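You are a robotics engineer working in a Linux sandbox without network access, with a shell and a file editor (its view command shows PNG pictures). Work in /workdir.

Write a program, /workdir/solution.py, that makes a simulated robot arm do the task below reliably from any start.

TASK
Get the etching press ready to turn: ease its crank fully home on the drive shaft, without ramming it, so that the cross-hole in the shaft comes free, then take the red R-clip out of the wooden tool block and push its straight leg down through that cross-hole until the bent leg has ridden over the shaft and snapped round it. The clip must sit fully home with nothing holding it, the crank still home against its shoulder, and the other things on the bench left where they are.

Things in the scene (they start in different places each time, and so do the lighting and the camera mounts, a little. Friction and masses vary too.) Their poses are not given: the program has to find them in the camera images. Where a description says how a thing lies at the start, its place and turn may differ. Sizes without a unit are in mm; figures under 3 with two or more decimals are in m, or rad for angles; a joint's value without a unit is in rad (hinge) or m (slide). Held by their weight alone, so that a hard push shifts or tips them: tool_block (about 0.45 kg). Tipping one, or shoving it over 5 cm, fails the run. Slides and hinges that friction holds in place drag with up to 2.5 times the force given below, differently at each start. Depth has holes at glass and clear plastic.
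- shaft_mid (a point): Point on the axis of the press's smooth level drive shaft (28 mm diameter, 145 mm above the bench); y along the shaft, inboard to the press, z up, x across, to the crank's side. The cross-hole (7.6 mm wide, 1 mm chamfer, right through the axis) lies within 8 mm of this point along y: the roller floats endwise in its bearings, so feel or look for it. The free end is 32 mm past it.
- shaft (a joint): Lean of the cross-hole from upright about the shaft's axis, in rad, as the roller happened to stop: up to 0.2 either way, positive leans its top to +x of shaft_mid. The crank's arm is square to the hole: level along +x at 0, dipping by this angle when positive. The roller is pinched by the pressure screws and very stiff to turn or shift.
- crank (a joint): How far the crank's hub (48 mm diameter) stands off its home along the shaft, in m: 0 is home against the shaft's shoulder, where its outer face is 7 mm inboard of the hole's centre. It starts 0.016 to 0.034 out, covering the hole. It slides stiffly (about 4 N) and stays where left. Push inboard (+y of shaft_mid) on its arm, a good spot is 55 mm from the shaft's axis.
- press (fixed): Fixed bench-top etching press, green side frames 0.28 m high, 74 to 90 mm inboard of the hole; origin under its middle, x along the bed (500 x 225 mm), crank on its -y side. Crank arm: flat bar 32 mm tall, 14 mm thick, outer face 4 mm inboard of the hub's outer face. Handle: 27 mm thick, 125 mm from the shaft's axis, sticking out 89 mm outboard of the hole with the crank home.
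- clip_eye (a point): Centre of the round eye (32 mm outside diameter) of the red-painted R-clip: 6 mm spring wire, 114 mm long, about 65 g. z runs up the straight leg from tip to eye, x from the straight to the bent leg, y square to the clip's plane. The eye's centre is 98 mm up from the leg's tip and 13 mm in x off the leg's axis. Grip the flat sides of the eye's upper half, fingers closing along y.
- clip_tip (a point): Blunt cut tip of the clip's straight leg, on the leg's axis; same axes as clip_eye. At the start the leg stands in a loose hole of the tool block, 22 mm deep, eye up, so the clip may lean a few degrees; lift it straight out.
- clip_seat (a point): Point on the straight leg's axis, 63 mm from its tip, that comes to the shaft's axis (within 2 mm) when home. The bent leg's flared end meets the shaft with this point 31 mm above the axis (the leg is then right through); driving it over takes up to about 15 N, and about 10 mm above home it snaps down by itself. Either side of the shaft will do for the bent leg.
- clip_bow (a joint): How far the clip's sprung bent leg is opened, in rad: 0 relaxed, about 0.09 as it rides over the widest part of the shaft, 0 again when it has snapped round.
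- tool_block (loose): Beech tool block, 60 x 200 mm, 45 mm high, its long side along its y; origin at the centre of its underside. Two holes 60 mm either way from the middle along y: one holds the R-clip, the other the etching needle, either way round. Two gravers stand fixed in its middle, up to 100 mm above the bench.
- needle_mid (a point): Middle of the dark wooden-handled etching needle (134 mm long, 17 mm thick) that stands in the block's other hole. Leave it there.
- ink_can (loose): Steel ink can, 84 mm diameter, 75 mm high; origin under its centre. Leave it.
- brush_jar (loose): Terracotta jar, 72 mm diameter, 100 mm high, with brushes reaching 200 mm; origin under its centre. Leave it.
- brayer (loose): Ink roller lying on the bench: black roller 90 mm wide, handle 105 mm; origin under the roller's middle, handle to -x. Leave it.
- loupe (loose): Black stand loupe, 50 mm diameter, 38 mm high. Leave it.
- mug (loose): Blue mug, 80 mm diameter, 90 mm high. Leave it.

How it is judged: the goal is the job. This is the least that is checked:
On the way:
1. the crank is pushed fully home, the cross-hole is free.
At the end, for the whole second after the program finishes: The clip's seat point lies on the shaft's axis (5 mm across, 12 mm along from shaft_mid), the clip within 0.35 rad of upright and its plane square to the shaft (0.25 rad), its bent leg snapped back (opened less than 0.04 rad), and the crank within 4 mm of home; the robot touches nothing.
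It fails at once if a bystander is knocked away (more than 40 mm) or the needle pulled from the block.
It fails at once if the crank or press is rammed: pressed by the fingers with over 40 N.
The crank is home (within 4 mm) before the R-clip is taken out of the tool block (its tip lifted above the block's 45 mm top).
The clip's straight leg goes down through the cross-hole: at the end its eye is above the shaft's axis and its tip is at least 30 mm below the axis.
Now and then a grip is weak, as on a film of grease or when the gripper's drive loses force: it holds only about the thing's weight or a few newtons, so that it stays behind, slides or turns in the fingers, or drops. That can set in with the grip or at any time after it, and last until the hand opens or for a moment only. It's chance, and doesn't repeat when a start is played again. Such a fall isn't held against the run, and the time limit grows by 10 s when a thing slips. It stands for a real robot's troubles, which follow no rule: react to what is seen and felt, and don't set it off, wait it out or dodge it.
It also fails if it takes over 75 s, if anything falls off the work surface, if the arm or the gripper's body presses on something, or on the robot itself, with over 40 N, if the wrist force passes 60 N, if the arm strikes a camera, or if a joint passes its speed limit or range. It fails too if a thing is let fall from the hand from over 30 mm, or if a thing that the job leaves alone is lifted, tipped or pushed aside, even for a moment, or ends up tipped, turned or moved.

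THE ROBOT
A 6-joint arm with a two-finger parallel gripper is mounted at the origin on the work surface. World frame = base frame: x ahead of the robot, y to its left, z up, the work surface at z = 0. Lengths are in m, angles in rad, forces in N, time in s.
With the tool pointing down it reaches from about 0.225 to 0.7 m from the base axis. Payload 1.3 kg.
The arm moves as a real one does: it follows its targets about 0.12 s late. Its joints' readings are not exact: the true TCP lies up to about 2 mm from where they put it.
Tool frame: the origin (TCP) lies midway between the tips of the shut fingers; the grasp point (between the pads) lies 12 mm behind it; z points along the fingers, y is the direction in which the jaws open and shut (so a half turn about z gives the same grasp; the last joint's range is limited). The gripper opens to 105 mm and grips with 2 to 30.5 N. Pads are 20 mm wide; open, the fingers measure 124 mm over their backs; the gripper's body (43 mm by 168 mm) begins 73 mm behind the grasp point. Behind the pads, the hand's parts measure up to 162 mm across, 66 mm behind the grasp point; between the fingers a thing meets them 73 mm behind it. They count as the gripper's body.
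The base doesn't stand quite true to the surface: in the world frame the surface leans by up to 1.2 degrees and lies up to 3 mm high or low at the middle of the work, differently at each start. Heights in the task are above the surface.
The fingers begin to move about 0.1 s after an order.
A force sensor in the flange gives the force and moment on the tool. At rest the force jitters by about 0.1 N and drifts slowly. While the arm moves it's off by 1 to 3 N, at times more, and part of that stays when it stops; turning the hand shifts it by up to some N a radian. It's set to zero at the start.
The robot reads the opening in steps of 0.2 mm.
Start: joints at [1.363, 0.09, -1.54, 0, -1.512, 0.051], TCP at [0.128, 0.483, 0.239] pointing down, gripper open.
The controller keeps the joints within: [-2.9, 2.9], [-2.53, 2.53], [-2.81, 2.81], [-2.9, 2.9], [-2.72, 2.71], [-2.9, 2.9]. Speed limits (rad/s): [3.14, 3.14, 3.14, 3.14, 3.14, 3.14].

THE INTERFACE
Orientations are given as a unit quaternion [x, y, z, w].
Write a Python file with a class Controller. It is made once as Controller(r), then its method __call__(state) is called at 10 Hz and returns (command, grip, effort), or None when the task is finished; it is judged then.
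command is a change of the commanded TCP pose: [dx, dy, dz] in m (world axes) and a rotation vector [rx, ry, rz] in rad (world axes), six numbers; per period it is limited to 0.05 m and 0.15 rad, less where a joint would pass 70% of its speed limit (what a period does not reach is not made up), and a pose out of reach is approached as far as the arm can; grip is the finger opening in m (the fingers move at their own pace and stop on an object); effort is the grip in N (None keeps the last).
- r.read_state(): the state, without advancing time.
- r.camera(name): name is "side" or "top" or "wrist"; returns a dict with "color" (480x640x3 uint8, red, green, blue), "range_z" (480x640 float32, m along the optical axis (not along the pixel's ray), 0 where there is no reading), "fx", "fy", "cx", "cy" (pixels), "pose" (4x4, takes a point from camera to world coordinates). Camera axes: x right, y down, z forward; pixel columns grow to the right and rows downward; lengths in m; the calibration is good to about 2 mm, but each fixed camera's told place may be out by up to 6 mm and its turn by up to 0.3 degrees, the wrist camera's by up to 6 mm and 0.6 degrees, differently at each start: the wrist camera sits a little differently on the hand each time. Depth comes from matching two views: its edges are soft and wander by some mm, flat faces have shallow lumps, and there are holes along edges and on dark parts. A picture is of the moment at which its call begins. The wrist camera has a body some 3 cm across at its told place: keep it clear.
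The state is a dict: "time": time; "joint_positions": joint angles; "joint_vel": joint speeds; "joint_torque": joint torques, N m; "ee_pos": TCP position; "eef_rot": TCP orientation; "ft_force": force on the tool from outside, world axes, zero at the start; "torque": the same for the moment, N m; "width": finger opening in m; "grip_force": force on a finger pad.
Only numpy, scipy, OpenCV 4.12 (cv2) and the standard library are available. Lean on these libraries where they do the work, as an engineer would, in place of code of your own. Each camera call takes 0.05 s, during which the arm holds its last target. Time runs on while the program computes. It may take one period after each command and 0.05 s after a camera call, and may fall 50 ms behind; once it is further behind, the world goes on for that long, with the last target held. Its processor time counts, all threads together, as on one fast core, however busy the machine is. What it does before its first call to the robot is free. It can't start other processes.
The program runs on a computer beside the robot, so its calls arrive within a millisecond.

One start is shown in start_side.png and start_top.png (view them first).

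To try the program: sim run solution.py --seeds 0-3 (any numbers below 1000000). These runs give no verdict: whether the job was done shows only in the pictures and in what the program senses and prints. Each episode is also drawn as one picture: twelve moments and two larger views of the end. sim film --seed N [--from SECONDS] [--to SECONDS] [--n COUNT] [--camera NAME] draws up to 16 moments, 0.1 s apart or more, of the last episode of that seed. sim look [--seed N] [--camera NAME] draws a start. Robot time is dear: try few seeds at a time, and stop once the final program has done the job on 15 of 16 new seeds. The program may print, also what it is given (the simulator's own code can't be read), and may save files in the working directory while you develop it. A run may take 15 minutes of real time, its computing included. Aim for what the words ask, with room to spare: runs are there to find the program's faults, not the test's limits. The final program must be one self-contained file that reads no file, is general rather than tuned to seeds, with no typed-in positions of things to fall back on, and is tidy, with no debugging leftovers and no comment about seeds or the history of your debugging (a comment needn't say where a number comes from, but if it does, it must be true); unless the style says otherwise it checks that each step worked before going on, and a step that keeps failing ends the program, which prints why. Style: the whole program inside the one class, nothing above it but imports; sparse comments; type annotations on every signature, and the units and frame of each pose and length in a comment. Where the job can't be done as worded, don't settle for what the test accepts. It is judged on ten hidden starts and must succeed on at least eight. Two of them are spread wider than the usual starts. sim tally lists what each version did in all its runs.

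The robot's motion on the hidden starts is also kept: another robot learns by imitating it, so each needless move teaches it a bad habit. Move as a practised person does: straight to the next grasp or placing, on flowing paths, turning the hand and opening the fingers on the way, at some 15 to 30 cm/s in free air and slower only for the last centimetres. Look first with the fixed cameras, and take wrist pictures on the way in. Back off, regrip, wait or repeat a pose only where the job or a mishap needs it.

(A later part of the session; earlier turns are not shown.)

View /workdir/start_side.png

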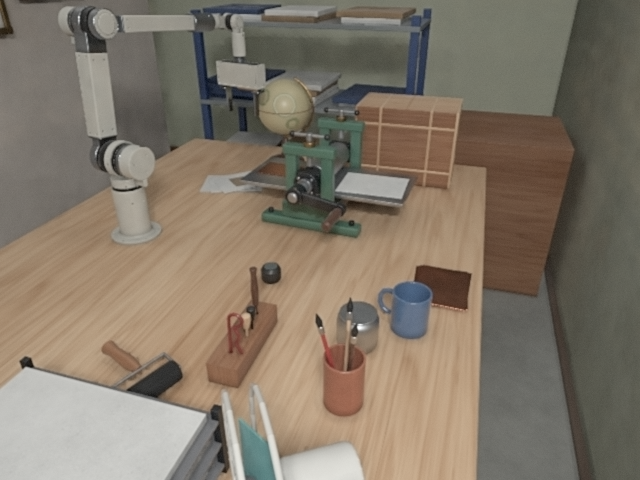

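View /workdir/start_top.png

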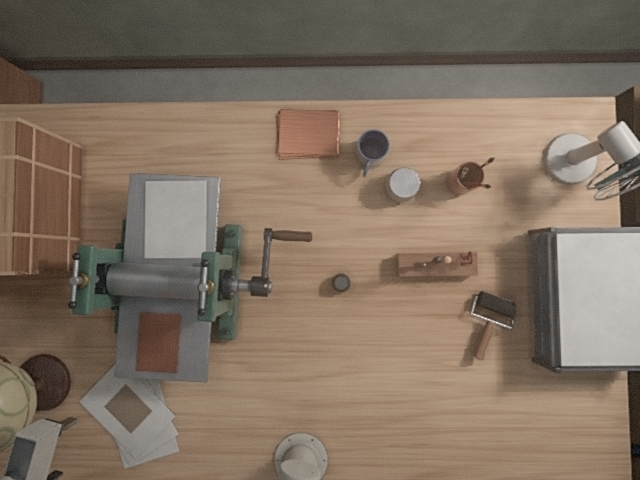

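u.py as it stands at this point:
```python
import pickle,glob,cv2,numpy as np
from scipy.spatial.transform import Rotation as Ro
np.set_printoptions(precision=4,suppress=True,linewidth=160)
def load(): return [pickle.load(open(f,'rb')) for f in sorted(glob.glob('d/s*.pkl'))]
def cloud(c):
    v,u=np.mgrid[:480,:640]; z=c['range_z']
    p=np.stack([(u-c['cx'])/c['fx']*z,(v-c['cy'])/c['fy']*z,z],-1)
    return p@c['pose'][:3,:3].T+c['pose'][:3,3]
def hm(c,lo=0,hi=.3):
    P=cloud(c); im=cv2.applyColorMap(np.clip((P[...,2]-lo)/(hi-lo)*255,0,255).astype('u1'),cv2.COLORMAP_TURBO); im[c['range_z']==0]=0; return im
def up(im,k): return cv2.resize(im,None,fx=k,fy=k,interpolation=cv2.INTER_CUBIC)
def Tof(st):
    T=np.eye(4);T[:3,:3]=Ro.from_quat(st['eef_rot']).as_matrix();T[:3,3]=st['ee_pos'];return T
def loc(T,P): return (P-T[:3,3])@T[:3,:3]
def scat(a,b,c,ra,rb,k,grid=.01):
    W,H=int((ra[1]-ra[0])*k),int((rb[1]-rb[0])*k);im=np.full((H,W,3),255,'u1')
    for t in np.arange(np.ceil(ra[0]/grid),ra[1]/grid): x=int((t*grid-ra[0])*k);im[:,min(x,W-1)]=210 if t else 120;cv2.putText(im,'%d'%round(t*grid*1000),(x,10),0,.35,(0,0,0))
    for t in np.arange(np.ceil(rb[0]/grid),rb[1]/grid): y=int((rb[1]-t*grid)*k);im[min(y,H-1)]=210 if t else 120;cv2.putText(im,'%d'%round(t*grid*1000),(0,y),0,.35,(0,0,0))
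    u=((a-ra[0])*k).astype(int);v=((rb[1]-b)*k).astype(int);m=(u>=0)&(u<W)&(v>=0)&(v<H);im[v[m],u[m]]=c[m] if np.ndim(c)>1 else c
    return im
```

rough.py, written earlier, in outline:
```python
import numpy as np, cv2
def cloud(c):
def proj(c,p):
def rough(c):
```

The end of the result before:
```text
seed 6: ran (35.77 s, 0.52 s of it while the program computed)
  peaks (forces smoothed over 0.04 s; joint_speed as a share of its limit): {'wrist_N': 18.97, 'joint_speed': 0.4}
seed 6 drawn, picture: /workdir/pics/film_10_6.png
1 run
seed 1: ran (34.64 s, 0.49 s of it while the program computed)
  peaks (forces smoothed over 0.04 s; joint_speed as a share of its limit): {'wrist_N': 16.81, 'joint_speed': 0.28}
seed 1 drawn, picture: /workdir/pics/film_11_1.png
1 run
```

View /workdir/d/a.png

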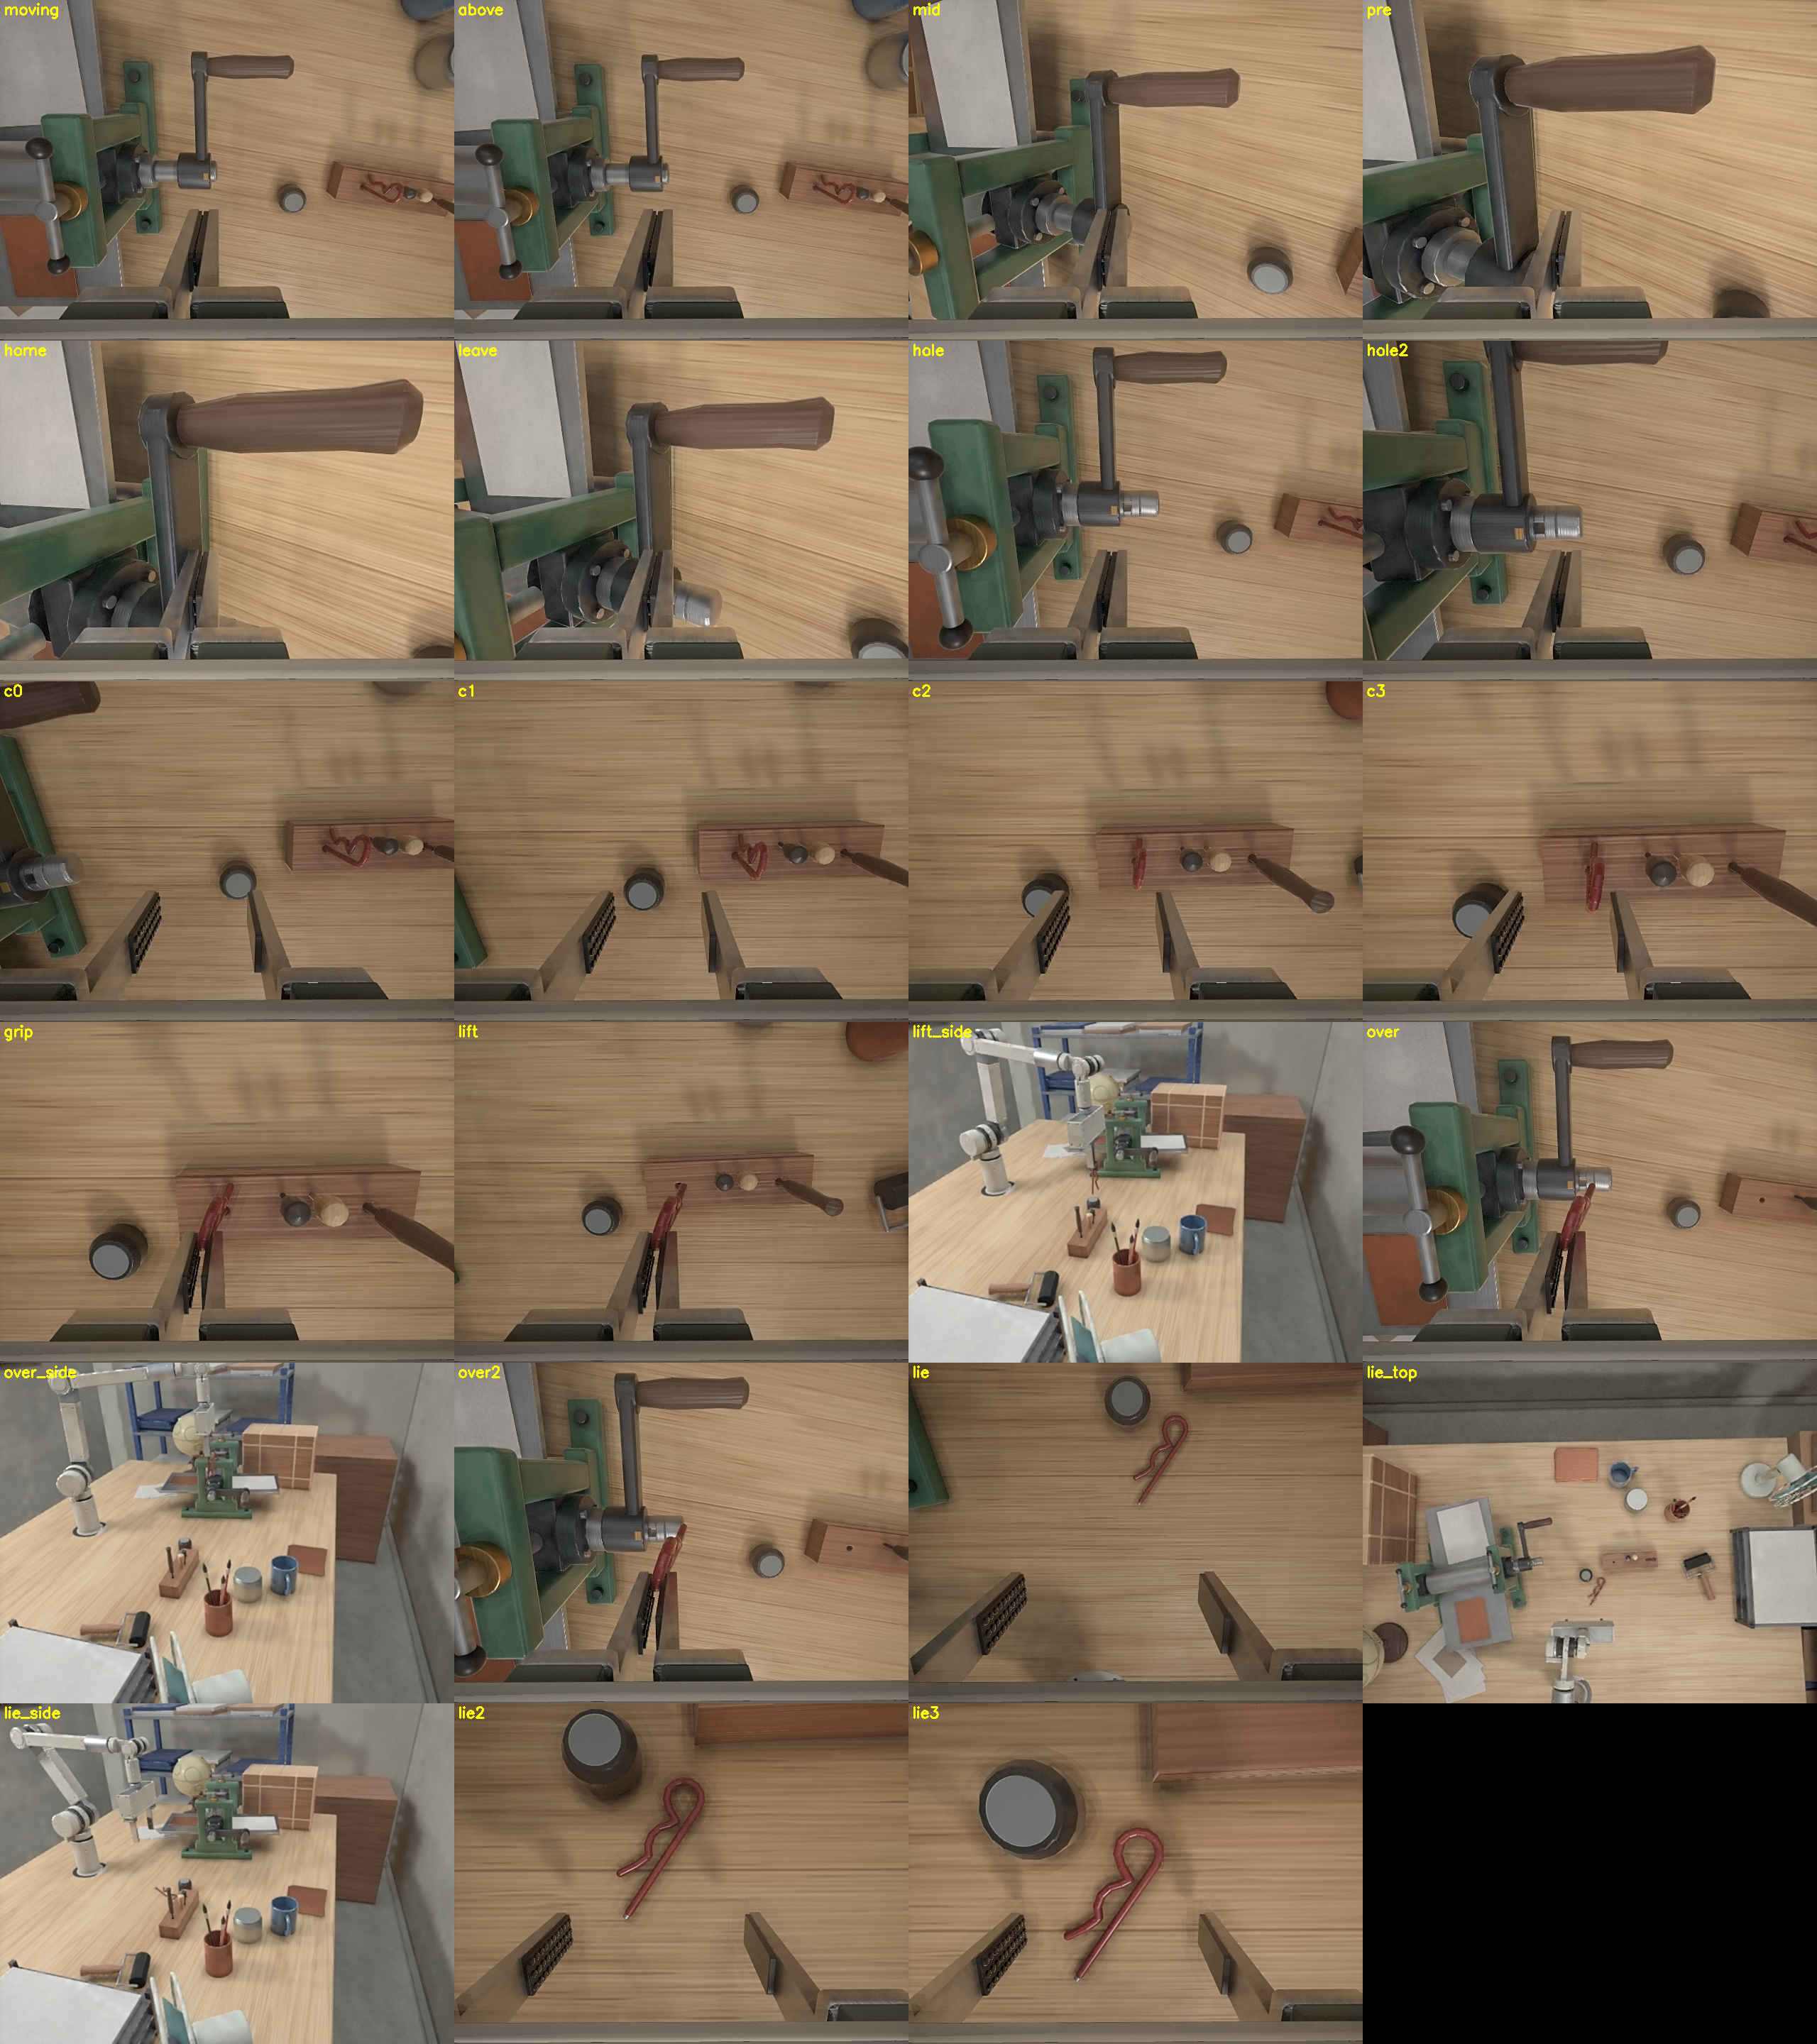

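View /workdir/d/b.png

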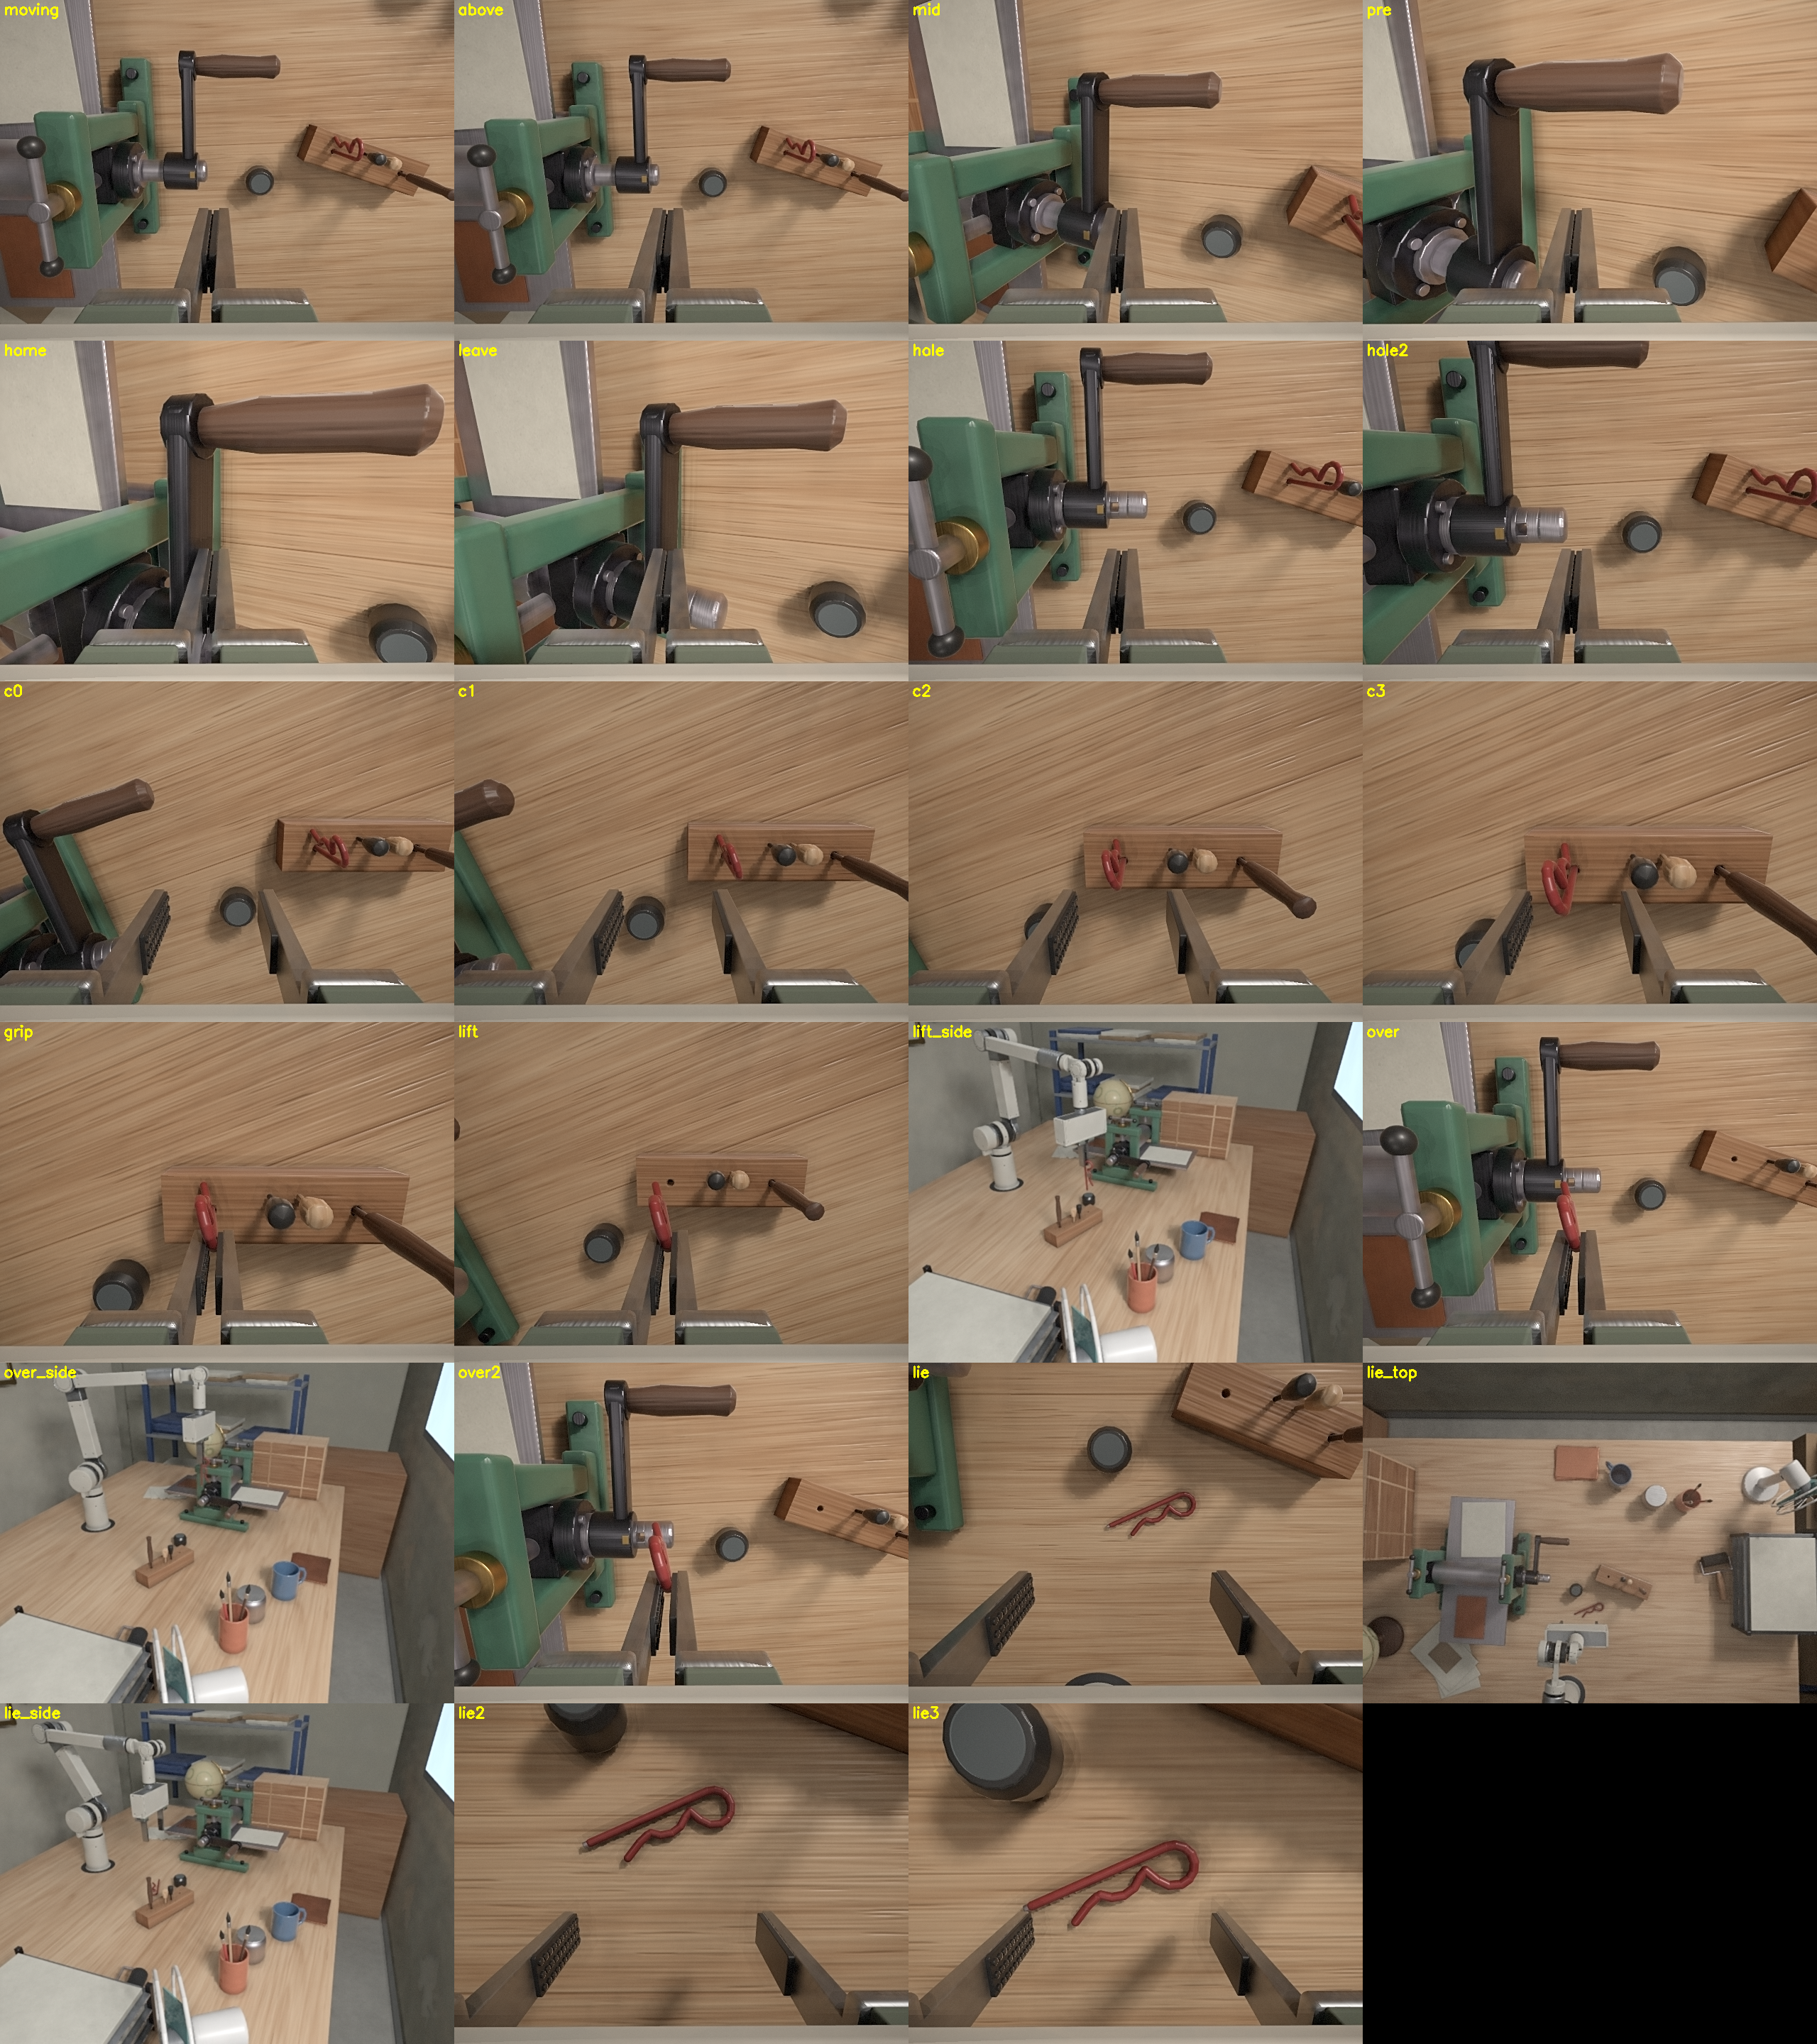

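```bash
cd /workdir; cat > v.py <<'E'
from u import *
from rough import proj
o=[];o2=[]
for f in['e51701','e55112']:
    log,pics,info=pickle.load(open(f'd/{f}.pkl','rb'));C={n:c for n,c,s in pics}
    for n in['lie2','lie3']:
        c=C[n];P=cloud(c);r,g,b=np.moveaxis(c['color'].astype('f4'),2,0);a=(r-2*g+b)/(r+g+b+30)
        m=(a>.15).astype('u1');_,l,st,_=cv2.connectedComponentsWithStats(cv2.dilate(m,np.ones((5,5))));i=[j for j in np.argsort(-st[:,4])[1:] if np.median(P[l==j][:,2])<.02][0];m=(l==i)
        ring=(cv2.dilate(m.astype('u1'),np.ones((61,61)))>0)&(cv2.dilate(m.astype('u1'),np.ones((15,15)))==0)&(c['range_z']>0)&(P[...,2]<.02);Q=P[ring]
        for t in(.002,.001,.001):
            A=np.c_[Q[:,:2],np.ones(len(Q))];k=np.linalg.lstsq(A,Q[:,2],rcond=None)[0];Q=Q[abs(A@k-Q[:,2])<max(t,np.median(abs(A@k-Q[:,2]))*2)]
        nz=np.r_[-k[:2],1];nz/=np.linalg.norm(nz);v,u=np.nonzero(m&(a>.15));d=np.c_[(u-c['cx'])/c['fx'],(v-c['cy'])/c['fy'],0*u+1]@c['pose'][:3,:3].T;O=c['pose'][:3,3];X=O+d*(((k[2]*nz[2]+.003)-O@nz)/(d@nz))[:,None]
        cen=X.mean(0);e=np.linalg.svd(X-cen,full_matrices=False)[2][0];best=None
        for s in(1,-1):
          for sx in(1,-1):
            for t in np.arange(-.25,.25,.002):
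                z=Ro.from_rotvec(nz*t).apply(e*s);x=np.cross(nz,z)*sx;xx=(X-cen)@x;zz=(X-cen)@z;lo=np.percentile(xx,1);sc=(xx<lo+.004).sum()+(200 if zz.max()<-zz.min() else 0)
                if best is None or sc>best[0]:best=(sc,x,z,xx,zz)
        _,x,z,xx,zz=best;leg=(zz<zz.max()-.05)&(xx<np.percentile(xx,1)+.007);pf=np.polyfit(zz[leg],xx[leg],1);z2=z+pf[0]*x;x=x-pf[0]*z;org=cen+pf[1]*x+z2*(zz.max()-.114)
        Z,Xg=np.mgrid[.12:-.005:-.0001,-.01:.035:.0001];uv=proj(c,org+Xg[...,None]*x+Z[...,None]*z2).astype('f4');im=cv2.remap(c['color'],uv[...,0],uv[...,1],cv2.INTER_CUBIC)[...,::-1].copy();im[::100,::3]=255;im[::3,::100]=255;im[50::100,::9]=255;im[::9,50::100]=255;o.append(im)
    for n,u,v in[('c0',400,170),('c1',360,170),('c2',240,190),('over',250,200)]:
        c=C[n];r,g,b=np.moveaxis(c['color'].astype('f4'),2,0);a=cv2.GaussianBlur((r-2*g+b)/(r+g+b+30),(0,0),.7)
        o2.append(np.vstack([up(c['color'][v:v+120,u:u+120,::-1],4),up(cv2.applyColorMap(np.clip(a*2.5*255,0,255).astype('u1'),cv2.COLORMAP_TURBO)[v:v+120,u:u+120],4)]))
cv2.imwrite('d/a.png',np.hstack(o));cv2.imwrite('d/b.png',np.vstack([np.hstack(o2[:4]),np.hstack(o2[4:])]))
E
python3 v.py
```

View /workdir/d/a.png

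View /workdir/d/b.png

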